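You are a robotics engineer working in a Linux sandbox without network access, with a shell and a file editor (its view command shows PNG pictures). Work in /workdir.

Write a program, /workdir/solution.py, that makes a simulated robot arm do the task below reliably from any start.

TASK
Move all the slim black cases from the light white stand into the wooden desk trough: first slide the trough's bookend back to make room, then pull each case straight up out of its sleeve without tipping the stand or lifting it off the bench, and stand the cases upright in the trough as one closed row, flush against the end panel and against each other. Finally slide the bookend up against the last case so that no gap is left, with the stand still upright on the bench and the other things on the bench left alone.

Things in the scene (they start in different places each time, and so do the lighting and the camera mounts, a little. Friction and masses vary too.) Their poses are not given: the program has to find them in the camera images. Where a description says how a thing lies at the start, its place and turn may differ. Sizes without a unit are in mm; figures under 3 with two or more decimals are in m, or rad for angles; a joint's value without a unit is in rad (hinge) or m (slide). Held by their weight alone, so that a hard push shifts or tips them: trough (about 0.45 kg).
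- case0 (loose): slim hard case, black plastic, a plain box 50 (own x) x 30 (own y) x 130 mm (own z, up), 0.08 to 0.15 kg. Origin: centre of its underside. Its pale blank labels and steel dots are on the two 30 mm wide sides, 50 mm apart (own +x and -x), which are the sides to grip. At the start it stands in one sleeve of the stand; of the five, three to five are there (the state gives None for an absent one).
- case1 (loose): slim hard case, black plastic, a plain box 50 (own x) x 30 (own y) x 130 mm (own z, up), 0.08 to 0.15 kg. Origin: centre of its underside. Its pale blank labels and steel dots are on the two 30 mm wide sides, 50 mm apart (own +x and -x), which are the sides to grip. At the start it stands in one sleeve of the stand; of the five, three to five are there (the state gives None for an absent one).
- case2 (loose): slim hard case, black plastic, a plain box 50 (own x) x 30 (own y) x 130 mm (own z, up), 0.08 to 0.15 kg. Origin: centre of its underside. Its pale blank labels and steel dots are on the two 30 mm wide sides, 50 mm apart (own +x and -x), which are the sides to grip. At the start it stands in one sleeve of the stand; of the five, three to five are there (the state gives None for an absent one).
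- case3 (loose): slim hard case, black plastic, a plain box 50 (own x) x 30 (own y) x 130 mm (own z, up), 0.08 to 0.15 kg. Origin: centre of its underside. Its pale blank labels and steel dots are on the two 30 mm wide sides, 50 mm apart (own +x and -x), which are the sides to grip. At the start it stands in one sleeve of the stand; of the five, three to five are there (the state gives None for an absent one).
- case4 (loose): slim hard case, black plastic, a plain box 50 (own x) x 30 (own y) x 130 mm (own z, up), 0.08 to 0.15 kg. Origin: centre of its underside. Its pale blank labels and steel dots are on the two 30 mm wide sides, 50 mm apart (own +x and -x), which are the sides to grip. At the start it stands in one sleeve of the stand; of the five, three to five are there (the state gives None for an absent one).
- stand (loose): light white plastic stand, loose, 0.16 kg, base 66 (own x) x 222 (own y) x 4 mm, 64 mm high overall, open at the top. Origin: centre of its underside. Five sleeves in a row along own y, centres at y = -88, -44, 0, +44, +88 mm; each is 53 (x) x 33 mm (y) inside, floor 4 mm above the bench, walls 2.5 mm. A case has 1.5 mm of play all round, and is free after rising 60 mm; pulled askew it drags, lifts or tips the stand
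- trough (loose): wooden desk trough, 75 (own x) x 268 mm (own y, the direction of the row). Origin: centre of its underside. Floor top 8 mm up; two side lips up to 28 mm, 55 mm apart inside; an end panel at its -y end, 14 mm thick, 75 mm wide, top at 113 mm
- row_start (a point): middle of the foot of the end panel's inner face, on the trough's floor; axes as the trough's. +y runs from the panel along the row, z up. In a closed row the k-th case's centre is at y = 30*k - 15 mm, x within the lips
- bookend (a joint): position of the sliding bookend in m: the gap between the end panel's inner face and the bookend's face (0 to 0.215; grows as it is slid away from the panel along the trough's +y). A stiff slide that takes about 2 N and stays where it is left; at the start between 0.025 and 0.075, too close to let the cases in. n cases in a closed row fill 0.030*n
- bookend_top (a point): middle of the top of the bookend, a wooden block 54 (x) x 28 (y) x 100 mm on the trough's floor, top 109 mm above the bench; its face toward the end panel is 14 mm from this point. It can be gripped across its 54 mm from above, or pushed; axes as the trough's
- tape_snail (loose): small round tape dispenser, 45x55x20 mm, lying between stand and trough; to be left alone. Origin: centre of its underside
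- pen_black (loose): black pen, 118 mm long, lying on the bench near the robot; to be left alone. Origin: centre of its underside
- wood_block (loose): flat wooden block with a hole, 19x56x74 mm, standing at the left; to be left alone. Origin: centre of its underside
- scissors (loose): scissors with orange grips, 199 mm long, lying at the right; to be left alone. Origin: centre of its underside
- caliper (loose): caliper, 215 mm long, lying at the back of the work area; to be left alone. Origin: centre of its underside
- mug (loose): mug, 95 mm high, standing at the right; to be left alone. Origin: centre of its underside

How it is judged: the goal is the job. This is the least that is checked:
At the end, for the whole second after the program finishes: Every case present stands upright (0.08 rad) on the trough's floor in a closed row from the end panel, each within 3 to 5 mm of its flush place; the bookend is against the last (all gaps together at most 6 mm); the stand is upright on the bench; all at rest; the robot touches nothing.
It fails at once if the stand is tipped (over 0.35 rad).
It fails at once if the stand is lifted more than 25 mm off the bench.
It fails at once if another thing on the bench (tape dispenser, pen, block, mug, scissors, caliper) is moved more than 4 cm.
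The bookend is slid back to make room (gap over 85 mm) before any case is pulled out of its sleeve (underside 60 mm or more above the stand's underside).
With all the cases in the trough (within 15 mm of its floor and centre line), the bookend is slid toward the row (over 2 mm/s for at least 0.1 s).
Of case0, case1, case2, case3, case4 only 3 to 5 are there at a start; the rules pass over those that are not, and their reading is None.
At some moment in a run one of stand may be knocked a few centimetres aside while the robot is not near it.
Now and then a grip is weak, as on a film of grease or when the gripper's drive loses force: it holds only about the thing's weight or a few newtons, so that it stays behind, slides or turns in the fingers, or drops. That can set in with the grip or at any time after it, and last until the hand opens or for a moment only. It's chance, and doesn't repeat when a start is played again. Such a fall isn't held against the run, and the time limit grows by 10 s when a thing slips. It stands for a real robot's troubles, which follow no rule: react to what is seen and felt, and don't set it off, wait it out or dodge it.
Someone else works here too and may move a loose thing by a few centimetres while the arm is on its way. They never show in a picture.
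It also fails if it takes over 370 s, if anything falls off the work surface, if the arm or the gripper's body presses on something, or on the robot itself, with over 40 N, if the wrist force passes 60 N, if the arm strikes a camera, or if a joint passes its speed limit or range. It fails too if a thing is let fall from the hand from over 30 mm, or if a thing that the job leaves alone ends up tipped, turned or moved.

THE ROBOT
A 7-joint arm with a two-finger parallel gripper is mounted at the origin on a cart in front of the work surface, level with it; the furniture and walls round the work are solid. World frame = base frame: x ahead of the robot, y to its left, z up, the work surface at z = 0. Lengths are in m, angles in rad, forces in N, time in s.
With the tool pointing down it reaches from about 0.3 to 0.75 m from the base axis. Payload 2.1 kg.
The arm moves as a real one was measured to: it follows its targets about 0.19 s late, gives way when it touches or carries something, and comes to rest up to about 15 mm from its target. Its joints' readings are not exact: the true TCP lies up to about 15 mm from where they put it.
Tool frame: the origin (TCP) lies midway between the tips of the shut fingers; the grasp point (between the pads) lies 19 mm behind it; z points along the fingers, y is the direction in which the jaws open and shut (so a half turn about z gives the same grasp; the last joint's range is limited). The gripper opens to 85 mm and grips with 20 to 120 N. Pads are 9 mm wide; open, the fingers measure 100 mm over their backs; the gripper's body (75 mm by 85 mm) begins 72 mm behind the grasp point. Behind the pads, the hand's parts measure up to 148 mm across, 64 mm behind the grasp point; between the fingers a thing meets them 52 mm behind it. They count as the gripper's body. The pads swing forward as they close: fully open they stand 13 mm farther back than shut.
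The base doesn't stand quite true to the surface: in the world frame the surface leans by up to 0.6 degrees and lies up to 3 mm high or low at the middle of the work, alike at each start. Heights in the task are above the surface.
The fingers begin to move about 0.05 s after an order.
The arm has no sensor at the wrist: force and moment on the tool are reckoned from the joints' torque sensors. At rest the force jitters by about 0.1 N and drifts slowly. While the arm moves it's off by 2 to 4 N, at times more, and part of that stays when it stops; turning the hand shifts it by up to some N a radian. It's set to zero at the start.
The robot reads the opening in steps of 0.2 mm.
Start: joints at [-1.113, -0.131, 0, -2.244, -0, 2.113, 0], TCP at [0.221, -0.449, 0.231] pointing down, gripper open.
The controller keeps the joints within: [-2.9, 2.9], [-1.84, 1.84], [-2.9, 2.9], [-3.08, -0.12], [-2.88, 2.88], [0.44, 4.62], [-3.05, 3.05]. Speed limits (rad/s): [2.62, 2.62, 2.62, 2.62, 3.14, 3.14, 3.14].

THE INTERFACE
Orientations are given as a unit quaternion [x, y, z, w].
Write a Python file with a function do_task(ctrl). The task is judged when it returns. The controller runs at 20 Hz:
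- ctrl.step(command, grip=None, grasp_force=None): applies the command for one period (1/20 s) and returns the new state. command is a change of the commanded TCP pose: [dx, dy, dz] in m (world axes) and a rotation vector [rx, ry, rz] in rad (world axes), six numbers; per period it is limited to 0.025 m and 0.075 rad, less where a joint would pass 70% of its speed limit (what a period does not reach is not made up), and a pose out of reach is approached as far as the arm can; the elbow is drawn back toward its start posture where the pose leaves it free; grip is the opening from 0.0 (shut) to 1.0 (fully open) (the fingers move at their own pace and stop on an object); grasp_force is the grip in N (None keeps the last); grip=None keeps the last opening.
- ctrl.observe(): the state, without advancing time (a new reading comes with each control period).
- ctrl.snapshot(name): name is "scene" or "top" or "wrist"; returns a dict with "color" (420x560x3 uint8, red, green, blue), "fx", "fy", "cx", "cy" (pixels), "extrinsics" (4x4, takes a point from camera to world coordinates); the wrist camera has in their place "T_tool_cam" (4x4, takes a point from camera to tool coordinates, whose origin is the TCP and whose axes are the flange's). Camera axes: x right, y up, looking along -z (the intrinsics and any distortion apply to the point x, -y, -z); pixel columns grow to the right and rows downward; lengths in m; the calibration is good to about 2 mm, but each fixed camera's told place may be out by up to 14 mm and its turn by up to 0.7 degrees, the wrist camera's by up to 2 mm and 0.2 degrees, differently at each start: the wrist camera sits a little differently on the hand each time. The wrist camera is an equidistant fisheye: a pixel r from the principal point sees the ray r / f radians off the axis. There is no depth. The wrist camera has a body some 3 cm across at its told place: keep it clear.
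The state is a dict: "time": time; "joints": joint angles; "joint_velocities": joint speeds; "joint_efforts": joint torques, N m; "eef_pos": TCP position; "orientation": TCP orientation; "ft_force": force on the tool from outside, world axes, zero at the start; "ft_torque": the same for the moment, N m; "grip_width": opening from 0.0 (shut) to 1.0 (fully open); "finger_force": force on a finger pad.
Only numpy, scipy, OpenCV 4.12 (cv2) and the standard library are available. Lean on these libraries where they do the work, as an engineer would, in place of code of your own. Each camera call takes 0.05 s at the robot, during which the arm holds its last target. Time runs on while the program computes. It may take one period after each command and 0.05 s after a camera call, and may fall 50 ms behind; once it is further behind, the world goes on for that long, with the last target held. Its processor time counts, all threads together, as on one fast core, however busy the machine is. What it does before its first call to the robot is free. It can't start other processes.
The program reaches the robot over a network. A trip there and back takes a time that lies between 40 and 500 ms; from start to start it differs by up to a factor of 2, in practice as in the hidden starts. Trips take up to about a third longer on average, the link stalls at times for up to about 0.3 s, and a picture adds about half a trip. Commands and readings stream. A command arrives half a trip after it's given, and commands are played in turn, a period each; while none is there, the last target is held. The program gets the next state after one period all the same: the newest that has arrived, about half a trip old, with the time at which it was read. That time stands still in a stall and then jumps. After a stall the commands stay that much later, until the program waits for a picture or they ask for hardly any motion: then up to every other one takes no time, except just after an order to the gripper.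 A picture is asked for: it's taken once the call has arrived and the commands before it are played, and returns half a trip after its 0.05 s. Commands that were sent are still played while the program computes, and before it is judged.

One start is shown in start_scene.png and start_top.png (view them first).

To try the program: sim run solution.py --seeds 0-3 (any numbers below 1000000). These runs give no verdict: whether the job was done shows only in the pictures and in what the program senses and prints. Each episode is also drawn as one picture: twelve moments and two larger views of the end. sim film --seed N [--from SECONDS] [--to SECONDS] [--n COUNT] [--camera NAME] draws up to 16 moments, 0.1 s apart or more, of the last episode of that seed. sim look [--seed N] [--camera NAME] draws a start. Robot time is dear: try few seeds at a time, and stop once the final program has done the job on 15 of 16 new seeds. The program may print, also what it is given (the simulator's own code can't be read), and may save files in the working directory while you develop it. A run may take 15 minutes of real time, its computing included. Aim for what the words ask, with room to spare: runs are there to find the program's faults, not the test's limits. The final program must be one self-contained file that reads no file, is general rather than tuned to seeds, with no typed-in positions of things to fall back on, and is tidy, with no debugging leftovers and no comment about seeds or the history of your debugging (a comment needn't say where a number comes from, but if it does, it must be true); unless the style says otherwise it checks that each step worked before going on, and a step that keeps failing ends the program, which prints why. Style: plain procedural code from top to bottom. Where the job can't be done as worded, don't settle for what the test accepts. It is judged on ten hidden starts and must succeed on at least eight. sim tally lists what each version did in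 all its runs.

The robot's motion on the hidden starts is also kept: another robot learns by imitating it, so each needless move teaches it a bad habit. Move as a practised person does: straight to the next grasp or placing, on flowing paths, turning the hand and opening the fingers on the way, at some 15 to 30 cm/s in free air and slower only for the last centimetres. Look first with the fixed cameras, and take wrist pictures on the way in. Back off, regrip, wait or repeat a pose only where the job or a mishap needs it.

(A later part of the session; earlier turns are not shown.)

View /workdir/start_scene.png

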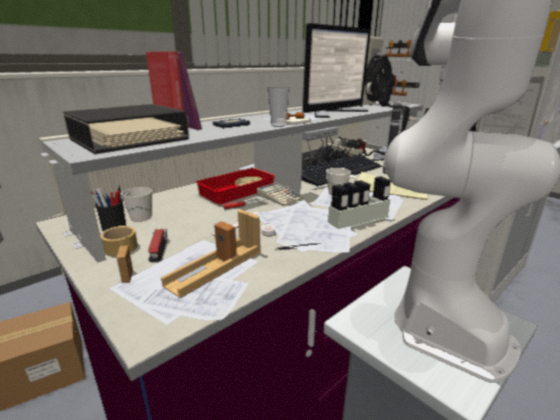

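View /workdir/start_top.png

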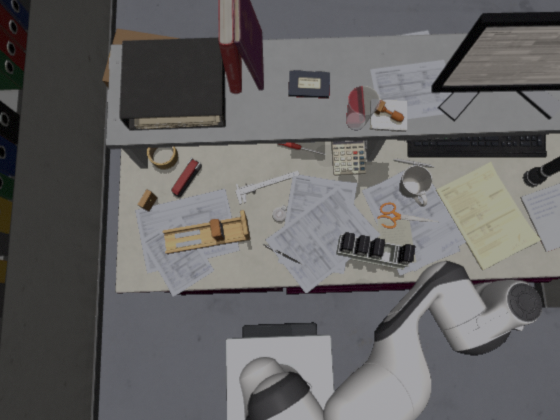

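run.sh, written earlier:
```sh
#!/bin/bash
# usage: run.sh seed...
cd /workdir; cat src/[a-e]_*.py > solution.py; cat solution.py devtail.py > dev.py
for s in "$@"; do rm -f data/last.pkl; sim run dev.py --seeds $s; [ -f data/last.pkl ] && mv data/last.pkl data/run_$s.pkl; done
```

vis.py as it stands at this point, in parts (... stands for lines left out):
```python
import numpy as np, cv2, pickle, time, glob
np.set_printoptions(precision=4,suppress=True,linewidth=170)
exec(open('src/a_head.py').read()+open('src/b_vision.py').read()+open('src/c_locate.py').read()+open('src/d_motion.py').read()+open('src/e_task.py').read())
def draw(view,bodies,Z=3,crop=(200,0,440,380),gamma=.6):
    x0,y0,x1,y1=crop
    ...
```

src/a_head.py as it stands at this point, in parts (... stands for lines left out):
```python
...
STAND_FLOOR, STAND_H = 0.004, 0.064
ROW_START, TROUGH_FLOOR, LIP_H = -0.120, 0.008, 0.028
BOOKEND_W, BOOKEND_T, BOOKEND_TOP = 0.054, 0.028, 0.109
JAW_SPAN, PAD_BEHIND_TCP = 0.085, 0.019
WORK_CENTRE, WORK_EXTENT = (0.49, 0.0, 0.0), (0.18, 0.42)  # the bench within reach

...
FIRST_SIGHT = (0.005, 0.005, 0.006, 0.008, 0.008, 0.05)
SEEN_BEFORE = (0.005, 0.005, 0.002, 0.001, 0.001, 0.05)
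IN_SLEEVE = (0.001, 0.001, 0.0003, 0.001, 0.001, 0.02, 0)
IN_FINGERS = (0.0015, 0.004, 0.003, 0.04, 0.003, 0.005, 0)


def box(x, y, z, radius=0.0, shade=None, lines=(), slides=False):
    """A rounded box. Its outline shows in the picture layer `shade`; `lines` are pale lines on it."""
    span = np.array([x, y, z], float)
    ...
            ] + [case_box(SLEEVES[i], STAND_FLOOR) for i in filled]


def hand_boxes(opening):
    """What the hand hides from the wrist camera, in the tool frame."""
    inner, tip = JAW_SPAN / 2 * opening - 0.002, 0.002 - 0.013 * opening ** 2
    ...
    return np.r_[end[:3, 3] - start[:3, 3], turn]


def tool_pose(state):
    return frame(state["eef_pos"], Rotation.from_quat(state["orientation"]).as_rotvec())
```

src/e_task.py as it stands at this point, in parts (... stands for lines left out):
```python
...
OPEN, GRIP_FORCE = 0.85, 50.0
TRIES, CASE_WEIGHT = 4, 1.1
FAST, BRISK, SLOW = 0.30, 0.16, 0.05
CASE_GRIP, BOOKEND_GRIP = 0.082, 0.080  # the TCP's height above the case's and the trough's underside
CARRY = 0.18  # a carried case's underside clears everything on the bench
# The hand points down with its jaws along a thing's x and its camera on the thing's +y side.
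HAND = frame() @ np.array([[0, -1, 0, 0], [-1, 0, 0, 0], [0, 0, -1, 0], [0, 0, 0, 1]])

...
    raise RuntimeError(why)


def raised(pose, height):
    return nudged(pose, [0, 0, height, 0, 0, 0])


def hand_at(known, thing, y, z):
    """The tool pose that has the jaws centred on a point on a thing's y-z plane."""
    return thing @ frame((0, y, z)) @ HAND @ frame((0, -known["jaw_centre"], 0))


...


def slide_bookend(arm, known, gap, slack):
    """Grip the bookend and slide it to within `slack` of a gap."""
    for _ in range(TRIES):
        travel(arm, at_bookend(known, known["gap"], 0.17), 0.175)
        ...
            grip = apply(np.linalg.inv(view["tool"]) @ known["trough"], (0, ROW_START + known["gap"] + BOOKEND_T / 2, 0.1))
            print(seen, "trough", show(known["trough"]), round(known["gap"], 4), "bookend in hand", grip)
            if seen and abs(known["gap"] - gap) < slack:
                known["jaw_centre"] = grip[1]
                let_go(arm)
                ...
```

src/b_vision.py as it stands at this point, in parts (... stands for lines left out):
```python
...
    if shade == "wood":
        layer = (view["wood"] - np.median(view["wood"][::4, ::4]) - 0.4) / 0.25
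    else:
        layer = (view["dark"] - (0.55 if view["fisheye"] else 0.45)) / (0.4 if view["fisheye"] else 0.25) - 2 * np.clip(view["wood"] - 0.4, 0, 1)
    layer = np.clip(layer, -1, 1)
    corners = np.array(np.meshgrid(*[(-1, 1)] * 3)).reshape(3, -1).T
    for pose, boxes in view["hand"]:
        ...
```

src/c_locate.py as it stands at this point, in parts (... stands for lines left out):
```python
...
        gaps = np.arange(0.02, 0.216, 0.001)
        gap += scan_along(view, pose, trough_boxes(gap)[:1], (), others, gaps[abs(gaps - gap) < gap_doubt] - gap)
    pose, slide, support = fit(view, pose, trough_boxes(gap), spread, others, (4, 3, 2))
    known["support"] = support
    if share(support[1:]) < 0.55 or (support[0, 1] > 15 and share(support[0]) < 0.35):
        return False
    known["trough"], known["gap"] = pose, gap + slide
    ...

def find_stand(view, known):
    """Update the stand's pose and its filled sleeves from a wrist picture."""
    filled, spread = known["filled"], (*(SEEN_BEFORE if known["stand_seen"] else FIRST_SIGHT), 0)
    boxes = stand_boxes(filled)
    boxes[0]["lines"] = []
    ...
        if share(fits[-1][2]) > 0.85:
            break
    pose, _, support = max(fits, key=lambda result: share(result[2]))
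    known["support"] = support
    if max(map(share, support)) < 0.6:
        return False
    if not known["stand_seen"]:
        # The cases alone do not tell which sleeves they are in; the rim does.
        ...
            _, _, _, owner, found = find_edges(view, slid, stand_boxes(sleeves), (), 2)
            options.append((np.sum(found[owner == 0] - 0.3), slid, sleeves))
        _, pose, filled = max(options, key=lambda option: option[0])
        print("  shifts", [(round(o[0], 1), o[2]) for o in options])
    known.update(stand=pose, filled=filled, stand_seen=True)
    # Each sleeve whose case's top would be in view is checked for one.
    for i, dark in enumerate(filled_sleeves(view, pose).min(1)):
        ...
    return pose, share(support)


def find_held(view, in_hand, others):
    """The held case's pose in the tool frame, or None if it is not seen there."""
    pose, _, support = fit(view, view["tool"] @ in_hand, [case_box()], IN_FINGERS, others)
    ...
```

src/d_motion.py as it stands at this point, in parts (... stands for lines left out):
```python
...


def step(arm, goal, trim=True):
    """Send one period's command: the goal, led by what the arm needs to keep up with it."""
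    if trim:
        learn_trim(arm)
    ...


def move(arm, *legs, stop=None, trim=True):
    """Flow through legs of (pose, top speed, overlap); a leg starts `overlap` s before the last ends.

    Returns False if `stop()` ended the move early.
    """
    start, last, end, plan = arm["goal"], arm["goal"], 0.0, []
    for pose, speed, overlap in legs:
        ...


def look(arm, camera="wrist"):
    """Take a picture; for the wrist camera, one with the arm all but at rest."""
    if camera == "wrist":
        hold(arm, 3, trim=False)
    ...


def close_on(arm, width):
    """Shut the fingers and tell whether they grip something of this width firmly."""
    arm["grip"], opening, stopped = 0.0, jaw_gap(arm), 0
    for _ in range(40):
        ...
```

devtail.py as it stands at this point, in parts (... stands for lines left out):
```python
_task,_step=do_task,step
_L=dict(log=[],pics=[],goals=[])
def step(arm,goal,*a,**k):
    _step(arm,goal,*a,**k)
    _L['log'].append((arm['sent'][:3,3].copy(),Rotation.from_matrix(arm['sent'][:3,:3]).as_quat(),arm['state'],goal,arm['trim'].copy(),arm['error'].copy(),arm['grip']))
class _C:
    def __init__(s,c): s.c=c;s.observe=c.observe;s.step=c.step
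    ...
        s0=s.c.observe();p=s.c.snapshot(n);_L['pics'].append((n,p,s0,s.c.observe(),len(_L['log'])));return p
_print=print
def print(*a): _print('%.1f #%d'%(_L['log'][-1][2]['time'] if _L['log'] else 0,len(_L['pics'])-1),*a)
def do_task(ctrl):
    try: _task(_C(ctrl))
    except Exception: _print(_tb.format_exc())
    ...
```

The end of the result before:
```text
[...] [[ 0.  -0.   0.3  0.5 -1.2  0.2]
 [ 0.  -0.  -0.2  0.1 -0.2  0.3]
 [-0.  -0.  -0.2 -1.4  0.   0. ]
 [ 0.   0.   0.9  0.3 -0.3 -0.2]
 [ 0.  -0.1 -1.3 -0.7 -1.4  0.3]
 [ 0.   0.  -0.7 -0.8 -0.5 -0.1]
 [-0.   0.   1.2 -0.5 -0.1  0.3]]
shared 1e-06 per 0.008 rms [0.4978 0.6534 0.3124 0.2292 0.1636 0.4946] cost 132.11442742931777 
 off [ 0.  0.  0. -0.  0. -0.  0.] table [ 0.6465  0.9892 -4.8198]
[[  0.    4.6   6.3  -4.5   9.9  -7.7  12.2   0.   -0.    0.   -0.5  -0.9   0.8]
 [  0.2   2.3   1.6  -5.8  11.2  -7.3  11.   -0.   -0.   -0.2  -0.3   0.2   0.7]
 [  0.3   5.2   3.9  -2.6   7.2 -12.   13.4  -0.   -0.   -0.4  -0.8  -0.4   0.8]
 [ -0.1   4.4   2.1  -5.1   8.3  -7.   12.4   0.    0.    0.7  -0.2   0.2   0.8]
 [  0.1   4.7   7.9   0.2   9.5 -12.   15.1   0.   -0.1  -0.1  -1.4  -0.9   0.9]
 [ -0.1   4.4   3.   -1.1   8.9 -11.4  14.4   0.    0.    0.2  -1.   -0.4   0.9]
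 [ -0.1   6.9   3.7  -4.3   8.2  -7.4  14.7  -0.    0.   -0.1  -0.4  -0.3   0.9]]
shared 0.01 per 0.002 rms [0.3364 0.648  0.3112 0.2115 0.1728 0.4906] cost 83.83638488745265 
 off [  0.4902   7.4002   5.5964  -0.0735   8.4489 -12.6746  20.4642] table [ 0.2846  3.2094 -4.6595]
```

```bash
cd /workdir; python3 - <<'E'
s=open('src/a_head.py').read()
a=s.index('def tool_pose')
s=s[:a]+'''def raised(pose, height):
    return nudged(pose, [0, 0, height, 0, 0, 0])


'''
s=s.replace("IN_FINGERS = (0.0015, 0.004, 0.003, 0.04, 0.003, 0.005, 0)\n","IN_FINGERS = (0.0015, 0.004, 0.003, 0.04, 0.003, 0.005, 0)\nIN_ROW = (0.002, 0.004, 0.002, 0.01, 0.005, 0.03, 0)\nFALLEN = (0.01, 0.01, 0.01, 0.15, 0.15, 0.15, 0)\n")
s=s.replace("JAW_SPAN, PAD_BEHIND_TCP = 0.085, 0.019","JAW_SPAN = 0.085")
s=s.replace('''def hand_boxes''','''def furniture(known):
    """The trough and the stand with the cases in them, each as (pose, boxes)."""
    return [(known["trough"], trough_boxes(known["gap"]) + row_boxes(known["placed"])),
            (known["stand"], stand_boxes(known["filled"]))]


def hand_boxes''')
open('src/a_head.py','w').write(s)

s=open('src/b_vision.py').read()
a=s.index('        layer = (view["dark"] - (0.55');b=s.index('    layer = np.clip(layer, -1, 1)')
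s=s[:a]+'''        # The top camera's blur and glare make the cases look paler than the wrist camera does.
        middle, width = (0.55, 0.4) if view["fisheye"] else (0.45, 0.25)
        layer = (view["dark"] - middle) / width - 2 * np.clip(view["wood"] - 0.4, 0, 1)
'''+s[b:]
open('src/b_vision.py','w').write(s)

s=open('src/c_locate.py').read()
s=s.replace('    known["support"] = support\n','').replace('        print("  shifts", [(round(o[0], 1), o[2]) for o in options])\n','')
s=s[:s.index('def find_held')]+'''def find_held(view, known, in_hand):
    """The held case's pose in the tool frame, or None if it is not seen there."""
    best = (0.55, None)
    for sunk, swing in itertools.product((0, 0.012, 0.024, 0.036), (0, 0.15, -0.15, 0.35, -0.35)):
        pads = frame((0, 0, -0.02))
        start = pads @ frame(turn=(0, swing, 0)) @ frame((0, 0, sunk)) @ np.linalg.inv(pads) @ in_hand
        pose, _, support = fit(view, view["tool"] @ start, [case_box()], IN_FINGERS, furniture(known), (8, 4, 2))
        if share(support) > best[0]:
            best = share(support), np.linalg.inv(view["tool"]) @ pose
        if best[0] > 0.8:
            break
    return best[1]


def fit_loose(view, known, pose):
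    """Fit a loose case either end up; its seams tell which. Returns how well it shows, and its pose."""
    fits = []
    for start in (pose, pose @ frame((0, 0, CASE_H), (np.pi, 0, 0))):
        centred = [case_box(z=-CASE_H / 2)]
        centre, _, support = fit(view, start @ frame((0, 0, CASE_H / 2)), centred, FALLEN,
                                 furniture(known), (12, 8, 5, 3, 2))
        fits.append((support[0, 0] / max(support[0, 1], 40), centre @ frame((0, 0, -CASE_H / 2))))
    return max(fits, key=lambda result: result[0])


def find_loose(view, known, around, extent):
    """The pose of a case that stands, leans or lies within `extent` of a point, or None."""
    cases = [(pose, [b for b in boxes if b["shade"] == "dark"]) for pose, boxes in furniture(known)]
    masked = dict(view, hand=view["hand"] + cases)
    # Ways to rest: (turn from upright, height of the case's origin).
    rests = [((0, 0, 0), 0.004), ((np.pi / 2, 0, 0), 0.016), ((0, np.pi / 2, 0), 0.026), ((1.3, 0, 0), 0.02),
             ((0.3, 0, 0), 0.012), ((0.65, 0, 0), 0.016), ((1.0, 0, 0), 0.02), ((np.pi / 2, 0, 0), 0.07)]
    best = (0.6, None)
    for turn, height in rests:
        pose = frame((*around[:2], height), turn)
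        pose, _ = search(masked, "dark", pose, [case_box()], (extent, extent), np.arange(0, 2 * np.pi, 0.14), 0.005)
        pose, _ = search(masked, "dark", pose, [case_box()], (0.03, 0.03), np.arange(-3, 4) * 0.07)
        quality, pose = fit_loose(view, known, pose)
        if quality > best[0] and -0.01 < apply(pose, (0, 0, CASE_H / 2))[2] < 0.17:
            best = quality, pose
        if best[0] > 0.9:
            break
    return best[1]


'''
open('src/c_locate.py','w').write(s)
E
sed -i 's/^import cv2/import itertools\n\nimport cv2/' src/a_head.py
cat > src/d_motion.py <<'E'
# ---------------------------------------------------------------- moving the arm

PERIOD = 0.05
OPEN, GRIP_FORCE = 0.85, 50.0
FAST, BRISK, SLOW = 0.30, 0.15, 0.05
# Modified Denavit-Hartenberg rows (a, d, alpha), and the TCP's distance from the last joint.
LINKS = ((0, 0.333, 0), (0, 0, -np.pi / 2), (0, 0.316, np.pi / 2), (0.0825, 0, np.pi / 2),
         (-0.0825, 0.384, -np.pi / 2), (0, 0, np.pi / 2), (0.088, 0, np.pi / 2))
TOOL_LENGTH = 0.29843
JOINT_RANGE = np.array([(-2.9, 2.9), (-1.84, 1.84), (-2.9, 2.9), (-3.08, -0.12),
                        (-2.88, 2.88), (0.44, 4.62), (-3.05, 3.05)])
# What each joint's reading falls short by, calibrated with the wrist camera.
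JOINT_OFFSET = np.array([0, 0.0074, 0.0056, 0, 0.0085, -0.0128, 0.0205])
# The arm as masses on springs and dampers, at the joints and at the tool, with dry friction
# in the joints. Springs, dampers, friction and bias follow a fit to its recorded motion.
JOINT_SPRING = np.array([360, 76, 360, 26, 240, 68, 3])
TOOL_SPRING = np.repeat([310, 4.4], 3)
JOINT_DAMPER = np.array([38, 14.6, 41, 7.7, 38, 6.8, 0.35])
TOOL_DAMPER = np.repeat([17, 0.57], 3)
FRICTION = np.array([2.4, 1.3, 1.3, 0.85, 4.4, 1.85, 0.1])
BIAS = np.array([1.0, 0.7, -0.5, 0.15, -0.3, 0.4, 0])
MASSES = {3: 5.0, 4: 2.8, 6: 2.4, 7: 0.5}  # kg at the origin of a joint (from 0); 7 is the TCP
ELBOW_RETURN = 0.035  # the controller's pull on the elbow, per period


def kinematics(joints, offset=JOINT_OFFSET):
    """The tool's pose, its Jacobian and the arm's mass matrix for these joint readings."""
    pose, axes, origins = np.eye(4), [], []
    for (a, d, alpha), angle in zip(LINKS, joints + offset):
        pose = pose @ frame((a, 0, 0), (alpha, 0, 0)) @ frame((0, 0, d), (0, 0, angle))
        axes.append(pose[:3, 2])
        origins.append(pose[:3, 3])
    pose = pose @ frame((0, 0, TOOL_LENGTH))
    points, inertia = np.array(origins + [pose[:3, 3]]), np.zeros((7, 7))
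    for at, mass in MASSES.items():
        levers = np.cross(axes[:at], points[at] - points[:at])
        inertia[:at, :at] += mass * levers @ levers.T
    return pose, np.hstack([np.cross(axes, points[7] - points[:7]), axes]).T, inertia


def tool_pose(arm):
    return kinematics(np.array(arm["state"]["joints"]))[0]


def jaw_gap(arm):
    return arm["state"]["grip_width"] * JAW_SPAN


def start_arm(ctrl):
    state = ctrl.observe()
    joints = np.array(state["joints"])
    pose = kinematics(joints)[0]
    return dict(ctrl=ctrl, state=state, goal=pose, sent=kinematics(joints, 0)[0], joints=joints,
                speed=np.zeros(7), sliding=np.zeros(7), trim=np.zeros(6), lag=7, trips=[],
                recent=[(pose, np.zeros(6))] * 30, grip=OPEN, push=np.zeros(3))


def learn_trim(arm):
    """Compare the tool's pose with the goal it had one lag ago, and trim away what is left."""
    weight, limit = np.repeat([1, 0.15], 3), np.repeat([0.005, 0.02], 3)
    early, (then, trim), late = (arm["recent"][k - arm["lag"]] for k in (-2, 0, 2))
    error, travel = twist_between(tool_pose(arm), then), twist_between(early[0], late[0])
    if np.linalg.norm(travel * weight) < 0.025:
        # The lag is not exact, so being a little ahead or behind on the path is no error.
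        ahead = -np.sum(error * travel * weight ** 2) / (np.sum((travel * weight) ** 2) + 1e-12)
        error += np.clip(ahead, -1, 1) * travel
        arm["trim"] = np.clip(arm["trim"] + 0.1 * (error + trim - arm["trim"]), -limit, limit)


def step(arm, goal, trim=True):
    """Send one period's command: the goal, led by what the arm needs to keep up with it."""
    if trim:
        learn_trim(arm)
    pose, jacobian, inertia = kinematics(arm["joints"])
    inverse = np.linalg.pinv(jacobian)
    elbow = -(np.eye(7) - inverse @ jacobian)[2] * ELBOW_RETURN * arm["joints"][2]
    speed = (inverse @ twist_between(pose, nudged(goal, arm["trim"])) + elbow) / PERIOD
    arm["sliding"] = np.clip(arm["sliding"] + speed * PERIOD / 0.0015, -1, 1)
    spring = np.diag(JOINT_SPRING) + jacobian.T * TOOL_SPRING @ jacobian
    damper = np.diag(JOINT_DAMPER) + jacobian.T * TOOL_DAMPER @ jacobian
    torque = (inertia @ (speed - arm["speed"]) / PERIOD + damper @ (speed + arm["speed"]) / 2
              + FRICTION * arm["sliding"] - BIAS + arm["push"] @ jacobian[:3])
    target = nudged(kinematics(arm["joints"], 0)[0], jacobian @ np.linalg.solve(spring, torque))
    # Stay within the controller's limits, so that `sent` remains the pose it holds.
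    command = twist_between(arm["sent"], target)
    command /= max(1, np.linalg.norm(command[:3]) / 0.024, np.linalg.norm(command[3:]) / 0.073,
                   np.abs(inverse @ command + elbow).max() / 0.085)
    arm["state"] = arm["ctrl"].step(command, grip=arm["grip"], grasp_force=GRIP_FORCE)
    arm.update(sent=nudged(arm["sent"], command), goal=goal, speed=speed,
               joints=arm["joints"] + speed * PERIOD, recent=arm["recent"][1:] + [(goal, arm["trim"])])


def hold(arm, periods):
    for _ in range(periods):
        step(arm, arm["goal"], trim=False)


def eased(t, ramp):
    """The distance covered by time t when smoothly speeding up to unit speed over `ramp`."""
    u = np.clip(t / ramp, 0, 1)
    return ramp * (u ** 3 - u ** 4 / 2) + max(t - ramp, 0)


def move(arm, *legs, stop=None, trim=True):
    """Flow through legs of (pose, top speed, overlap); a leg starts `overlap` s before the last ends.

    Returns False if `stop()` ended the move early.
    """
    start, last, end, plan = arm["goal"], arm["goal"], 0.0, []
    for pose, speed, overlap in legs:
        twist = twist_between(last, pose)
        swing = np.arctan2(pose[1, 3], pose[0, 3]) - np.arctan2(last[1, 3], last[0, 3])
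        distance, turn = np.linalg.norm(twist[:3]), np.linalg.norm(twist[3:])
        ramp = np.clip(max(np.sqrt(distance / 0.6), np.sqrt(turn / 3)), 0.2, 0.65)
        cruise = max(ramp, distance / speed, turn / 1.25, abs(swing - twist[5]) / 1.5,
                     np.linalg.norm(twist[3:5]) / 0.7)
        begin = max(end - overlap, 0.0)
        plan.append((twist, begin, cruise, ramp))
        last, end = pose, max(end, begin + cruise + ramp)
    for t in np.arange(PERIOD, end + PERIOD, PERIOD):
        goal = start
        for twist, begin, cruise, ramp in plan:
            goal = nudged(goal, twist * (eased(t - begin, ramp) - eased(t - begin - cruise, ramp)) / cruise)
        step(arm, goal, trim)
        if stop and stop():
            return False
    return True


def brake(arm):
    """Come smoothly to rest after a move was cut short."""
    pace = twist_between(arm["recent"][-2][0], arm["goal"])
    for part in (0.8, 0.6, 0.4, 0.2):
        step(arm, nudged(arm["goal"], pace * part), trim=False)


def travel(arm, pose):
    """Rise clear of everything on the bench, cross over and arrive at a pose, in one flowing move."""
    here, height = arm["goal"], max(pose[2, 3], 0.18)
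    legs = [(here @ frame((0, 0, here[2, 3] - height)), FAST, 0)] if here[2, 3] < 0.17 else []
    move(arm, *legs, *swivel(legs[0][0] if legs else here, pose, 0.4))


def swivel(start, end, overlap):
    """Legs to a pose, by way of a middle pose if the short way round would wind up the wrist."""
    wrist = [np.angle(np.exp(1j * (heading(p) - np.arctan2(p[1, 3], p[0, 3])))) for p in (start, end)]
    turn = twist_between(start, end)
    swing = np.arctan2(end[1, 3], end[0, 3]) - np.arctan2(start[1, 3], start[0, 3])
    wanted = wrist[1] - wrist[0] + swing
    if abs(wanted - turn[5]) < np.pi:
        return [(end, FAST, overlap)]
    return [(nudged(start, [*turn[:3] / 2, 0, 0, wanted / 2]), FAST, overlap), (end, FAST, 0.65)]


def lower(arm, *legs):
    """Go down through legs, feeling for obstacles. On meeting one, back off and return False."""
    rest = arm["state"]["ft_force"][2]
    if move(arm, *legs, stop=lambda: arm["state"]["ft_force"][2] - rest > 14):
        return True
    step(arm, tool_pose(arm), trim=False)
    arm["trim"] = np.zeros(6)
    move(arm, (raised(arm["goal"], 0.015), BRISK, 0), trim=False)
    return False


def reach_down(arm, pose, speed):
    """Line up over a pose and go straight down to it."""
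    above = pose @ frame((0, 0, min(pose[2, 3] - arm["goal"][2, 3], 0)))
    return lower(arm, (above, BRISK, 0), (pose, speed, 0.4))


def look(arm, camera="wrist"):
    """Take a picture; for the wrist camera, one with the arm all but at rest."""
    if camera == "wrist":
        hold(arm, 3)
    before = arm["state"]["time"]
    shot = arm["ctrl"].snapshot(camera)
    state = arm["state"] = arm["ctrl"].observe()
    took = state["time"] - before
    if camera == "wrist":
        # A picture takes one and a half trips over the network, which tells the arm's lag.
        arm["trips"].append((took - PERIOD) / 1.5)
        arm["lag"] = int(np.clip(round((np.median(arm["trips"]) + 0.13) / PERIOD), 4, 18))
    arm["recent"] = arm["recent"][arm["lag"]:] + arm["recent"][-1:] * arm["lag"]
    joints = state["joints"] - min(took / 3, 0.15) * np.array(state["joint_velocities"])
    return make_view(shot, kinematics(joints)[0], state["grip_width"])


def close_on(arm, width):
    """Shut the fingers and tell whether they grip something of this width firmly."""
    arm["grip"], opening, stopped = 0.0, jaw_gap(arm), 0
    for _ in range(40):
        gap = jaw_gap(arm)
        hold(arm, 1)
        stopped += jaw_gap(arm) < opening - 0.003 and abs(jaw_gap(arm) - gap) < 0.0005
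        if stopped > 8 or (arm["state"]["finger_force"] > GRIP_FORCE / 2 and jaw_gap(arm) < width + 0.002):
            break
    return abs(jaw_gap(arm) - width) < 0.005 and arm["state"]["finger_force"] > GRIP_FORCE / 2


def let_go(arm):
    arm["grip"], arm["push"] = OPEN, np.zeros(3)
    hold(arm, 3 + int(10 * max(0.55 - arm["state"]["grip_width"], 0)))


E
cat > src/e_task.py <<'E'
# ---------------------------------------------------------------- the steps of the job

TRIES = 4
CASE_WEIGHT = 1.1
CASE_GRIP, BOOKEND_GRIP = 0.082, 0.080  # the TCP's height above the case's and the trough's underside
HOVER = 0.185  # the TCP's height for a look before a grasp
CARRY = 0.18  # a carried case's underside, clear of everything even if it slides in the fingers
CAMERA_REACH = 0.65  # farther ahead, the wrist camera would meet the shelf over the bench
# The hand points down with its jaws along a thing's x and its camera on the thing's +y side.
HAND = np.array([[0, -1, 0, 0], [-1, 0, 0, 0], [0, 0, -1, 0], [0, 0, 0, 1.0]])
HALF_TURN = frame(turn=(0, 0, np.pi))


class JobFailed(Exception):
    """A step kept failing."""


def hand_at(known, thing, y, z):
    """The tool pose that has the jaws centred on a point of a thing's y-z plane."""
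    return thing @ frame((0, y, z)) @ HAND @ frame((0, -known["jaw_centre"], 0))


def at_bookend(known, gap, z=BOOKEND_GRIP):
    return hand_at(known, known["trough"], ROW_START + gap + BOOKEND_T / 2, z)


def awkwardness(known, thing, y=0.0):
    """How ill a thing's heading suits the hand: turning, the wrist's range and the shelf."""
    hand = heading(thing @ HAND)
    wrist = hand - np.arctan2(thing[1, 3], thing[0, 3])
    return (abs(hand - heading(known["trough"] @ HAND)) + 10 * (abs(wrist) > 2.6)
            + 5 * (apply(thing, (0, y + 0.095, 0))[0] > CAMERA_REACH))


def face_stand(known):
    """Of the stand's two equal headings, take the one that suits the hand better."""
    turned, mirrored = known["stand"] @ HALF_TURN, [len(SLEEVES) - 1 - i for i in known["filled"][::-1]]
    if awkwardness(known, turned, SLEEVES[-1]) < awkwardness(known, known["stand"], SLEEVES[-1]):
        known["stand"], known["filled"] = turned, mirrored


def slide_bookend(arm, known, gap, slack):
    """Grip the bookend and slide it to within `slack` of a gap."""
    for attempt in range(TRIES):
        travel(arm, at_bookend(known, known["gap"], HOVER + 0.02 * attempt))
        if not find_trough(look(arm), known, gap_doubt=0.2 if attempt else 0.04):
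            print("The trough is not seen; looking again.")
            continue
        if reach_down(arm, at_bookend(known, known["gap"]), BRISK) and close_on(arm, BOOKEND_W):
            # Pressing down keeps the light trough from sliding along with the bookend.
            way, gripped = np.sign(gap - known["gap"]), jaw_gap(arm)
            arm["push"] = known["trough"][:3, :3] @ (0, (3.5 + attempt) * way, -16.0)
            hold(arm, 2)
            if move(arm, (at_bookend(known, gap + 0.003 * way), 0.08, 0), trim=False,
                    stop=lambda: jaw_gap(arm) < gripped - 0.003):
                known["gap"] = gap
            arm["push"] = np.zeros(3)
            view = look(arm)
            if find_trough(view, known, gap_doubt=0.2) and abs(known["gap"] - gap) < slack:
                # The gripped bookend shows where the jaws' middle is for the camera.
                top = apply(known["trough"], (0, ROW_START + known["gap"] + BOOKEND_T / 2, BOOKEND_TOP))
                known["jaw_centre"] = np.clip(apply(np.linalg.inv(view["tool"]), top)[1], -0.003, 0.003)
                let_go(arm)
                return
        print("The bookend is not at its place yet; gripping it again.")
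        let_go(arm)
    raise JobFailed("the bookend could not be slid to %.0f mm" % (1000 * gap))


def grip_case(arm, known, case):
    """Go down on an upright case and grip it. Returns its pose in the tool frame, or None."""
    if reach_down(arm, hand_at(known, case, 0, CASE_GRIP), BRISK) and close_on(arm, CASE_W):
        arm["push"] = np.array([0, 0, CASE_WEIGHT])
        return np.linalg.inv(tool_pose(arm)) @ case
    print("No firm grip on the case.")
    let_go(arm)
    return None


def take_from_stand(arm, known):
    """Grip the next case in the stand. Returns its pose in the tool frame, or None."""
    # The outer cases go first, so that the light stand stays balanced.
    sleeve = max(known["filled"], key=lambda i: abs(SLEEVES[i]))
    for attempt in range(TRIES):
        travel(arm, hand_at(known, known["stand"], SLEEVES[sleeve], HOVER + 0.03 * attempt))
        before, view = known["stand"] @ frame((0, SLEEVES[sleeve], 0)), look(arm)
        first_sight, count = not known["stand_seen"], len(known["filled"])
        if find_stand(view, known):
            break
        print("The stand is not seen; looking from higher up.")
    else:
        raise JobFailed("the stand and its cases cannot be found")
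    if first_sight and known["filled"]:
        along = apply(np.linalg.inv(known["stand"]), before[:3, 3])[1]
        sleeve = min(known["filled"], key=lambda i: abs(SLEEVES[i] - along) - 0.7 * abs(SLEEVES[i]))
    if len(known["filled"]) < count and not first_sight:
        print("A case is missing from its sleeve.")
        known["dropped"] = before[:3, 3]
        return None
    if sleeve not in known["filled"] or not room_for_next(known):
        return None
    in_hand = grip_case(arm, known, find_case(view, known, sleeve)[0])
    if in_hand is not None:
        known["filled"].remove(sleeve)
        known["emptied"] = sleeve
    return in_hand


def room_for_next(known):
    return known["gap"] > CASE_T * (known["placed"] + 1) + 0.014


def lose_case(arm, known):
    print("The case has slipped out of the fingers.")
    known["dropped"] = tool_pose(arm)[:3, 3]
    brake(arm)
    let_go(arm)
    return False


def put_in_row(arm, known, in_hand):
    """Pull the gripped case straight up, carry it over and stand it against the row."""
    place = row_y(known["placed"])

    def hand_for(clearance, z):
        return known["trough"] @ frame((0, place + clearance, z)) @ np.linalg.inv(in_hand)

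    def empty():
        return jaw_gap(arm) < CASE_W - 0.006

    def sight(place_doubt):
        for _ in range(TRIES):
            view = look(arm)
            if empty():
                return None
            seen = find_held(view, known, in_hand)
            if seen is not None and find_trough(view, known, [(view["tool"] @ seen, [case_box()])], place_doubt):
                return seen
            place_doubt = 0.12
        raise JobFailed("the trough or the case in the hand cannot be made out")

    # Over the first places the hand waits a little farther along, where it sees the trough's end.
    here = arm["goal"]
    out, up = here @ frame((0, 0, -0.07)), here @ frame((0, 0, STAND_FLOOR - CARRY))
    over = hand_for(max(0.015, -0.07 - place), CARRY)
    if not move(arm, (out, 0.1, 0), (up, FAST, 0.45), *swivel(up, over, 0.35), stop=empty):
        return lose_case(arm, known)
    for _ in range(TRIES):
        in_hand = sight(0.12)
        if in_hand is None:
            return lose_case(arm, known)
        if reach_down(arm, hand_for(0.008, LIP_H + 0.012), 0.2):
            in_hand = sight(0.012)
            if in_hand is None:
                return lose_case(arm, known)
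            # Between the lips, up to the row just above the floor, and down.
            if lower(arm, (hand_for(0.005, LIP_H + 0.007), SLOW, 0), (hand_for(0.005, TROUGH_FLOOR + 0.003), SLOW, 0.2),
                     (hand_for(-0.0015, TROUGH_FLOOR + 0.003), SLOW, 0.25),
                     (hand_for(-0.0015, TROUGH_FLOOR - 0.003), SLOW, 0.25)):
                break
        print("The case met something on its way down.")
        move(arm, (raised(arm["goal"], hand_for(0, CARRY)[2, 3] - arm["goal"][2, 3]), BRISK, 0))
    else:
        raise JobFailed("the case does not go into the trough")
    let_go(arm)

    view = look(arm)
    find_trough(view, known, [(view["tool"] @ in_hand, [case_box()])], 0.012)
    spot = known["trough"] @ frame((0, place, TROUGH_FLOOR))
    case, _, support = fit(view, spot, [case_box()], IN_ROW, furniture(known), (10, 5, 2))
    off = twist_between(np.eye(4), np.linalg.inv(spot) @ case)
    if share(support) < 0.5 or np.abs(off[:3]).max() > 0.004 or np.abs(off[3:5]).max() > 0.05:
        print("The case does not stand flush in the row.")
        known["dropped"] = spot[:3, 3]
        return False
    known["placed"] += 1
    return True


# ---------------------------------------------------------------- after a case was dropped

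# Balls (x, y, z, radius) round the hand and the wrist, in the tool frame.
HAND_BALLS = np.array([(0, y, z, r) for side in (-1, 1) for y, z, r in
                       ((0.046 * side, -0.01, 0.006), (0.046 * side, -0.04, 0.012), (0.056 * side, -0.08, 0.022))]
                      + [(0, 0, -0.125, 0.045), (0, 0, -0.19, 0.05), (0, 0, -0.29, 0.08), (-0.077, 0.018, -0.171, 0.025)])


def clearance(known, points):
    """Each point's distance from the trough, the stand and the cases in them."""
    return np.min([np.linalg.norm(np.maximum(np.abs(apply(np.linalg.inv(pose), points) - b["mid"]) - b["half"], 0), axis=-1)
                   for pose, boxes in furniture(known) for b in boxes], axis=0)


def effort(known, joints, poses):
    """The cost of taking the hand through poses (joint travel, limits, crowding), and the last joints."""
    cost = 0.0
    for pose in poses:
        start = kinematics(joints)[0]
        for _, leg in enumerate(swivel(start, pose, 0)):
            twist = twist_between(start, leg[0])
            for part in np.linspace(0.125, 1, 8):
                now, jacobian, _ = kinematics(joints)
                change = np.linalg.pinv(jacobian) @ twist_between(now, nudged(start, twist * part))
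                joints = joints + change
                margin = np.minimum(joints - JOINT_RANGE[:, 0], JOINT_RANGE[:, 1] - joints).min()
                cost += np.linalg.norm(change) + 20 * (margin < 0.15) + 20 * (joints[3] > -0.7)
            start = leg[0]
        balls, radii = apply(pose, HAND_BALLS[:, :3]), HAND_BALLS[:, 3]
        under_shelf = (balls[:, 0] + radii > CAMERA_REACH + 0.02) & (balls[:, 2] + radii > 0.22)
        room = np.minimum(clearance(known, balls), balls[:, 2] + 0.008) - radii
        cost += 30 * under_shelf.any() + 1000 * np.clip(0.008 - room, 0, None).sum()
    return cost, joints


def free_spot(top, known, near):
    """A plain patch of bench, close to a point and well away from the trough and the stand."""
    x, y = np.meshgrid(np.arange(0.34, 0.64, 0.004), np.arange(-0.36, 0.36, 0.004))
    points = np.dstack([x, y, np.zeros_like(x)])
    patch = sample(top["color"], project(top, points))
    disc = cv2.getStructuringElement(cv2.MORPH_ELLIPSE, (23, 23))
    contrast = cv2.morphologyEx(patch, cv2.MORPH_GRADIENT, disc).max(2) / np.median(patch)
    cost = (contrast + 8 * np.clip(0.13 - clearance(known, points), 0, None)
            + 0.7 * np.linalg.norm(points[..., :2] - near[:2], axis=2) + (np.abs(x - 0.49) > 0.1))
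    return points.reshape(-1, 3)[cost.argmin()]


def stand_up(arm, known, top, case):
    """Take a fallen case with a slanted hand and stand it on the bench. Returns where it is now."""
    # Give the case axes with x level, to grip across, and y upward.
    width, depth = CASE_W, CASE_T
    if abs(case[2, 0]) > abs(case[2, 1]):
        case, width, depth = case @ frame(turn=(0, 0, np.pi / 2)), CASE_T, CASE_W
    if case[2, 1] < 0:
        case = case @ HALF_TURN
    lean, spot = np.arccos(case[2, 2]), free_spot(top, known, case[:3, 3])

    def back(pose, distance):
        return pose @ frame((0, 0, -distance))

    grasps = []
    for slant, side, inset in itertools.product((0.8, 0.5, 0.2), (np.eye(4), HALF_TURN), (0.021, 0.009)):
        hand = frame((0, depth / 2 - inset, CASE_H - 0.035), (-max(lean - slant, 0), 0, 0)) @ HAND @ side
        cost, joints = effort(known, arm["joints"], [back(case @ hand, 0.11), case @ hand])
        grasps.append((cost + 3 * (0.8 - slant) + 150 * (0.021 - inset), joints, hand))
    plans = []
    for cost, joints, hand in sorted(grasps, key=lambda grasp: grasp[0])[:2]:
        for turn in np.arange(8) * np.pi / 4:
            end = frame(spot, (0, 0, turn)) @ hand
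            plans.append((cost + effort(known, joints, [raised(case @ hand, 0.17), raised(end, 0.15), end])[0], hand, end))
    cost, hand, end = min(plans, key=lambda plan: plan[0])
    if cost > 35:
        raise JobFailed("a fallen case lies where the hand cannot take it")

    grasp = case @ hand
    arm["grip"] = (width + 0.022) / JAW_SPAN
    ready = back(grasp, 0.11)
    move(arm, *swivel(arm["goal"], raised(ready, max(0.17 - ready[2, 3], 0)), 0), (ready, BRISK, 0.3))
    if not (lower(arm, (back(grasp, 0.03), BRISK, 0), (grasp, SLOW, 0.3)) and close_on(arm, width)):
        let_go(arm)
        move(arm, (ready, BRISK, 0), (raised(ready, 0.1), BRISK, 0.3))
        return case[:3, 3]
    arm["push"], up = np.array([0, 0, CASE_WEIGHT]), raised(grasp, 0.17)
    if not move(arm, (up, 0.2, 0), *swivel(up, raised(end, 0.15), 0.4), stop=lambda: jaw_gap(arm) < width - 0.006):
        lose_case(arm, known)
        return known["dropped"]
    lower(arm, (raised(end, 0.02), BRISK, 0), (raised(end, -0.005), 0.03, 0.3))
    let_go(arm)
    move(arm, (back(end, 0.07), BRISK, 0), (raised(back(end, 0.07), 0.09), BRISK, 0.3))
    return spot


def look_down(arm, known, point, height):
    """A wrist picture from straight above a point, with the hand headed as at the trough."""
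    spot = frame((min(point[0], 0.58), point[1], 0), (0, 0, heading(known["trough"])))
    travel(arm, hand_at(known, spot, -0.04, height))
    return look(arm)


def take_dropped(arm, known, top):
    """Find the dropped case, stand it up if need be and grip it. Returns its pose in the tool frame, or None."""
    if known["emptied"] is not None:
        sleeve = known["stand"] @ frame((0, SLEEVES[known["emptied"]], 0))
        if np.linalg.norm(known["dropped"][:2] - sleeve[:2, 3]) < 0.03:
            travel(arm, hand_at(known, sleeve, 0, max(HOVER, arm["goal"][2, 3])))
            view = look(arm)
            case, quality = find_case(view, known, known["emptied"])
            if quality > 0.75:
                in_hand = grip_case(arm, known, case)
                known["dropped"] = None if in_hand is not None else known["dropped"]
                return in_hand
    for _ in range(TRIES):
        for around in (known["dropped"], known["trough"][:3, 3], known["stand"][:3, 3]):
            view = look_down(arm, known, around, 0.27)
            case = find_loose(view, known, around, 0.22)
            if case is not None:
                break
        else:
            raise JobFailed("the dropped case cannot be found")
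        known["dropped"] = apply(case, (0, 0, CASE_H / 2))
        if case[2, 2] > 0.9:
            case = min(case, case @ HALF_TURN, key=lambda pose: awkwardness(known, pose))
            travel(arm, hand_at(known, case, 0, HOVER))
            view = look(arm)
        else:
            view = look_down(arm, known, known["dropped"], HOVER)
        quality, case = fit_loose(view, known, case)
        if quality < 0.6:
            continue
        if case[2, 2] < -0.5:
            raise JobFailed("a case stands on its head")
        if case[2, 2] > 0.9:
            in_hand = grip_case(arm, known, case)
            known["dropped"] = None if in_hand is not None else known["dropped"]
            return in_hand
        known["dropped"] = stand_up(arm, known, top, case)
    raise JobFailed("the dropped case could not be stood up")


# ---------------------------------------------------------------- the job

def fill_trough(arm):
    top = look(arm, "top")
    known = dict(trough=survey_trough(top), gap=0.05, placed=0, jaw_centre=0.0,
                 stand_seen=False, emptied=None, dropped=None)
    known["stand"], known["filled"] = survey_stand(top)
    if known["trough"] is None or not known["filled"]:
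        raise JobFailed("the top camera does not show the trough and the cases")
    face_stand(known)

    setbacks = 0
    while known["filled"] or known["dropped"] is not None:
        if not known["stand_seen"] or not room_for_next(known):
            cases = known["placed"] + len(known["filled"]) + (known["dropped"] is not None)
            slide_bookend(arm, known, CASE_T * max(cases, 3) + 0.045, 0.015)
        if known["dropped"] is None:
            in_hand = take_from_stand(arm, known)
        else:
            in_hand = take_dropped(arm, known, top)
        setbacks = 0 if in_hand is not None and put_in_row(arm, known, in_hand) else setbacks + 1
        if setbacks > TRIES:
            raise JobFailed("case %d could not be brought into the row" % (known["placed"] + 1))

    slide_bookend(arm, known, CASE_T * known["placed"], 0.002)
    move(arm, (arm["goal"] @ frame((0, 0, -0.1)), FAST, 0))
    hold(arm, 3)
    print("%d cases stand in a closed row; the bookend is at %.1f mm." % (known["placed"], 1000 * known["gap"]))


def do_task(ctrl):
    try:
        fill_trough(start_arm(ctrl))
    except JobFailed as reason:
        print("Stopped:", reason)
E
python3 - <<'E'
s=open('/workdir/devtail.py').read()
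s=s.replace("arm['error'].copy()","twist_between(tool_pose(arm),arm['recent'][-arm['lag']-1][0])")
s=s.replace("    _step(arm,goal,*a,**k)\n","    _drop(arm)\n    _step(arm,goal,*a,**k)\n")
s=s.replace("def do_task(ctrl):",'''import os as _os
_D=eval(open('/workdir/drop.txt').read()) if _os.path.exists('/workdir/drop.txt') else []
_S=dict(n=0,k=0)
def _drop(arm):
    _S['k']+=1
    for n,k,dur in _D:
        if _S['n']==n and _S['k']==k: arm['grip']=.72
        if _S['n']==n and _S['k']==k+dur and arm['grip']==.72: arm['grip']=0.
def _wrap(name,fmt):
    f=globals()[name]
    def g(*a,**k):
        r=f(*a,**k);print('  ',name,fmt(r,*a));return r
    globals()[name]=g
_pir=put_in_row
def put_in_row(*a):
    _S['n']+=1;_S['k']=0;return _pir(*a)
_fit=fit
def fit(*a,**k):
    r=_fit(*a,**k);_S['sup']=r[2]
    if a[3] is IN_ROW: print('   PLACED',show(np.linalg.inv(a[1])@r[0]),round(share(r[2]),2))
    return r
_wrap('find_trough',lambda r,v,k,*a:(r,*show(k['trough']).tolist(),round(float(k['gap'])*1e3,1),round(float(share(_S['sup'])),2)))
_wrap('find_stand',lambda r,v,k:(r,*show(k['stand']).tolist(),k['filled']))
_wrap('find_held',lambda r,v,k,i:None if r is None else '%s %.2f in trough %s'%(show(r),share(_S['sup']),show(np.linalg.inv(k['trough'])@v['tool']@r)))
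_wrap('find_loose',lambda r,*a:None if r is None else '%s %s'%(r[:3,3],r[2,:3]))
_wrap('stand_up',lambda r,*a:r)
def do_task(ctrl):''')
open('/workdir/devtail.py','w').write(s)
s=open('/workdir/vis.py').read()
s=s[:s.index('def pv')]+"def pv(p): return make_view(p[1],kinematics(p[3]['joints']-min((p[3]['time']-p[2]['time'])/3,.15)*p[3]['joint_velocities'])[0],p[3]['grip_width'])\n"
open('/workdir/vis.py','w').write(s)
E
./run.sh 3 7 2>&1 | grep -v "^1 run"
```

```text
seed 3: ran (67.13 s, 3.08 s of it while the program computed)
  peaks (forces smoothed over 0.04 s; joint_speed as a share of its limit): {'wrist_N': 15.6, 'joint_speed': 0.31}; upsets: ['trough was moved 25 mm at 2.8 s', 'stand knocked at 40.1 s']
  printed:
    3.5 #1    find_trough (True, 383.9, 302.5, -0.1, 0.2, 0.2, 4.0, 29.4, 0.99)
    8.0 #2    find_trough (True, 385.2, 305.2, 1.3, 0.4, 0.4, 4.4, 166.2, 0.96)
    12.0 #3    find_stand (True, 529.7, -185.1, 1.7, -0.0, -0.1, -39.6, [0, 1, 2, 4])
    17.5 #4    find_held [  2.6  -1.2  82.   -0.5  -0.2 -90. ] 0.25 in trough [ -2.4 -74.3 182.7   0.1   0.6  -0.3]
    17.5 #4    find_trough (True, 384.9, 304.1, 0.9, 0.4, 0.4, 4.5, 166.4, 0.99)
    19.7 #5    find_held [  2.5  -1.2  81.6  -0.5  -0.2 -90. ] 0.20 in trough [ -0.5 -98.3  39.3   0.1  -0.   -0.1]
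    19.7 #5    find_trough (True, 385.2, 304.4, 0.4, 0.4, 0.4, 4.5, 166.2, 0.99)
    21.7 #6    find_trough (True, 385.0, 304.8, 0.5, 0.4, 0.3, 4.5, 166.2, 0.99)
    21.7 #6    PLACED [ 0.4 -0.6 -0.9 -0.  -0.1  0. ] 0.82
    24.5 #7    find_stand (True, 530.1, -184.7, 1.2, -0.0, -0.1, -39.9, [1, 2, 4])
    29.8 #8    find_held [  0.3  -1.3  82.9  -0.2  -0.2 -89.9] 0.24 in trough [  0.4 -61.9 180.9  -0.1   0.3  -0.1]
    29.8 #8    find_trough (True, 385.5, 303.4, 0.7, 0.4, 0.4, 4.6, 166.4, 0.98)
    31.8 #9    find_held [  0.2  -1.4  82.5  -0.3  -0.1 -89.9] 0.20 in trough [ -0.1 -67.   38.1   0.   -0.   -0.1]
    31.8 #9    find_trough (True, 385.2, 304.3, 1.0, 0.4, 0.3, 4.5, 166.2, 0.99)
    33.9 #10    find_trough (True, 385.2, 304.1, 0.3, 0.4, 0.3, 4.5, 166.0, 0.99)
    33.9 #10    PLACED [ 0.1  0.  -0.  -0.  -0.  -0.1] 0.78
    37.0 #11    find_stand (True, 529.6, -185.5, 1.3, -0.0, -0.1, -39.8, [1, 2])
    42.5 #12    find_held [  1.1  -1.5  82.   -0.4  -0.1 -90.1] 0.32 in trough [ -1.3 -31.7 180.6   0.    0.5  -0.1]
    42.5 #12    find_trough (True, 385.2, 304.0, 0.9, 0.3, 0.3, 4.6, 166.1, 0.99)
    44.4 #13    find_held [  1.   -1.4  81.4  -0.5  -0.  -90. ] 0.24 in trough [  0.2 -36.8  38.7  -0.1  -0.   -0. ]
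    44.4 #13    find_trough (True, 385.4, 304.7, 0.8, 0.3, 0.4, 4.5, 166.3, 0.99)
    46.5 #14    find_trough (True, 385.0, 304.2, 0.4, 0.3, 0.4, 4.5, 166.3, 1.0)
    46.5 #14    PLACED [ 0.5 -0.  -0.3  0.  -0.1  0. ] 0.79
    49.7 #15    find_stand (True, 520.6, -185.4, 1.8, -0.0, -0.1, -39.8, [2])
    55.1 #16    find_held [  1.1  -1.5  82.4  -0.3  -0.1 -90. ] 0.29 in trough [ -0.8  -0.4 180.9   0.    0.4  -0. ]
    55.1 #16    find_trough (True, 385.3, 304.1, 1.2, 0.3, 0.4, 4.6, 166.4, 1.0)
    57.0 #17    find_held [  0.9  -1.5  81.5  -0.5  -0.  -90. ] 0.28 in trough [-0.6 -7.9 38.3 -0.   0.2 -0.1]
    57.0 #17    find_trough (True, 385.2, 304.2, 1.3, 0.3, 0.4, 4.5, 166.5, 1.0)
    59.1 #18    find_trough (True, 385.4, 304.0, 1.0, 0.3, 0.3, 4.6, 166.5, 0.98)
    59.1 #18    PLACED [ 0.  -0.  -0.6 -0.  -0.1 -0. ] 0.79
    60.9 #19    find_trough (True, 385.4, 304.8, 1.1, 0.3, 0.4, 4.6, 165.8, 0.98)
    64.0 #20    find_trough (True, 385.4, 301.6, 1.4, 0.2, 0.2, 4.6, 119.9, 0.98)
    65.6 #20 4 cases stand in a closed row; the bookend is at 119.9 mm.
seed 3 drawn, picture: /workdir/pics/film_15_3.png
seed 7: ran (62.69 s, 2.09 s of it while the program computed)
  peaks (forces smoothed over 0.04 s; joint_speed as a share of its limit): {'wrist_N': 16.26, 'joint_speed': 0.36}; upsets: ['stand knocked at 14.5 s']
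  printed:
    3.2 #1    find_trough (True, 521.2, 119.3, -0.3, 0.1, 0.3, -12.4, 37.7, 0.98)
    7.7 #2    find_trough (True, 522.0, 120.9, 0.9, 0.2, 0.5, -12.0, 166.4, 0.98)
    11.2 #3    find_stand (True, 492.2, -246.4, 0.7, 0.3, 0.2, -26.4, [0, 2, 3, 4])
    16.5 #4    find_held [  2.   -0.8  80.1  -0.1  -0.1 -90. ] 0.32 in trough [ -0.6 -72.1 182.2  -0.1   0.2  -0.2]
    16.5 #4    find_trough (True, 522.0, 119.2, 0.2, 0.2, 0.5, -12.0, 166.4, 0.97)
    18.6 #5    find_held [  1.8  -0.9  79.9  -0.1  -0.1 -90. ] 0.28 in trough [ -0.8 -97.2  38.1   0.    0.   -0. ]
    18.6 #5    find_trough (True, 521.6, 120.0, -0.1, 0.2, 0.5, -12.0, 166.2, 0.99)
    20.7 #6    find_trough (True, 521.4, 119.8, -0.0, 0.2, 0.5, -11.8, 166.2, 0.97)
    20.7 #6    PLACED [ 0.1 -0.4 -0.8  0.  -0.2 -0.3] 0.83
    22.9 #7    find_stand (True, 490.7, -246.4, 2.9, 0.3, 0.2, -26.3, [2, 3, 4])
    27.5 #8    find_held [  1.   -0.5  82.5  -0.8  -0.2 -90. ] 0.86 in trough [ -2.3 -60.5 180.4  -0.1   0.8  -0.3]
    27.5 #8    find_trough (True, 521.7, 118.7, -0.5, 0.2, 0.5, -11.9, 166.4, 1.0)
    29.3 #9    find_held [  1.2  -0.6  83.2  -0.5  -0.1 -90. ] 0.81 in trough [  0.9 -66.3  37.9  -0.   -0.4  -0. ]
    29.3 #9    find_trough (True, 521.7, 119.4, 0.6, 0.2, 0.5, -11.8, 166.2, 0.97)
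    31.2 #10    find_trough (True, 520.9, 118.1, -0.6, 0.2, 0.4, -11.6, 166.0, 0.97)
    31.2 #10    PLACED [ 0.4  0.4  0.1  0.  -0.1 -0.3] 0.79
    33.7 #11    find_stand (True, 490.7, -246.9, 2.4, 0.3, 0.2, -26.3, [2, 3])
    38.5 #12    find_held [  0.6  -0.8  81.7  -0.2  -0.1 -90.1] 0.31 in trough [ -0.6 -30.7 180.   -0.2   0.3  -0.2]
    38.5 #12    find_trough (True, 521.4, 117.0, 0.2, 0.2, 0.4, -11.7, 166.2, 0.98)
    40.5 #13    find_held [  0.5  -1.   81.6  -0.1  -0.  -90. ] 0.26 in trough [  0.1 -37.3  38.4  -0.   -0.1   0. ]
    40.5 #13    find_trough (True, 521.4, 118.1, 0.2, 0.2, 0.5, -11.6, 166.5, 1.0)
    42.7 #14    find_trough (True, 521.0, 118.1, -0.1, 0.2, 0.5, -11.6, 166.3, 0.98)
    42.7 #14    PLACED [ 1.   0.   0.1  0.  -0.1  0. ] 0.79
    45.6 #15    find_stand (True, 490.4, -247.3, 2.9, 0.3, 0.2, -26.7, [2])
    50.8 #16    find_held [  0.9  -0.7  81.9  -0.4  -0.1 -90.1] 0.83 in trough [  0.4  -0.6 180.1  -0.1   0.4  -0.3]
    50.8 #16    find_trough (True, 521.7, 116.1, 0.3, 0.2, 0.5, -11.8, 166.3, 0.98)
    52.5 #17    find_held [  0.6  -0.7  81.   -0.4  -0.1 -90. ] 0.89 in trough [-0.5 -7.2 38.8 -0.1  0.1 -0. ]
    52.5 #17    find_trough (True, 521.4, 118.0, 0.6, 0.2, 0.5, -11.6, 166.4, 0.98)
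    54.4 #18    find_trough (True, 521.0, 117.2, 0.3, 0.2, 0.5, -11.6, 166.5, 0.99)
    54.4 #18    PLACED [ 0.5  0.5 -0.   0.  -0.2 -0.3] 0.79
    56.2 #19    find_trough (True, 521.1, 117.5, 1.1, 0.3, 0.6, -11.7, 166.7, 0.97)
    59.5 #20    find_trough (True, 520.5, 115.2, 0.6, 0.1, 0.6, -11.5, 119.8, 1.0)
    61.1 #20 4 cases stand in a closed row; the bookend is at 119.8 mm.
seed 7 drawn, picture: /workdir/pics/film_16_7.png
```

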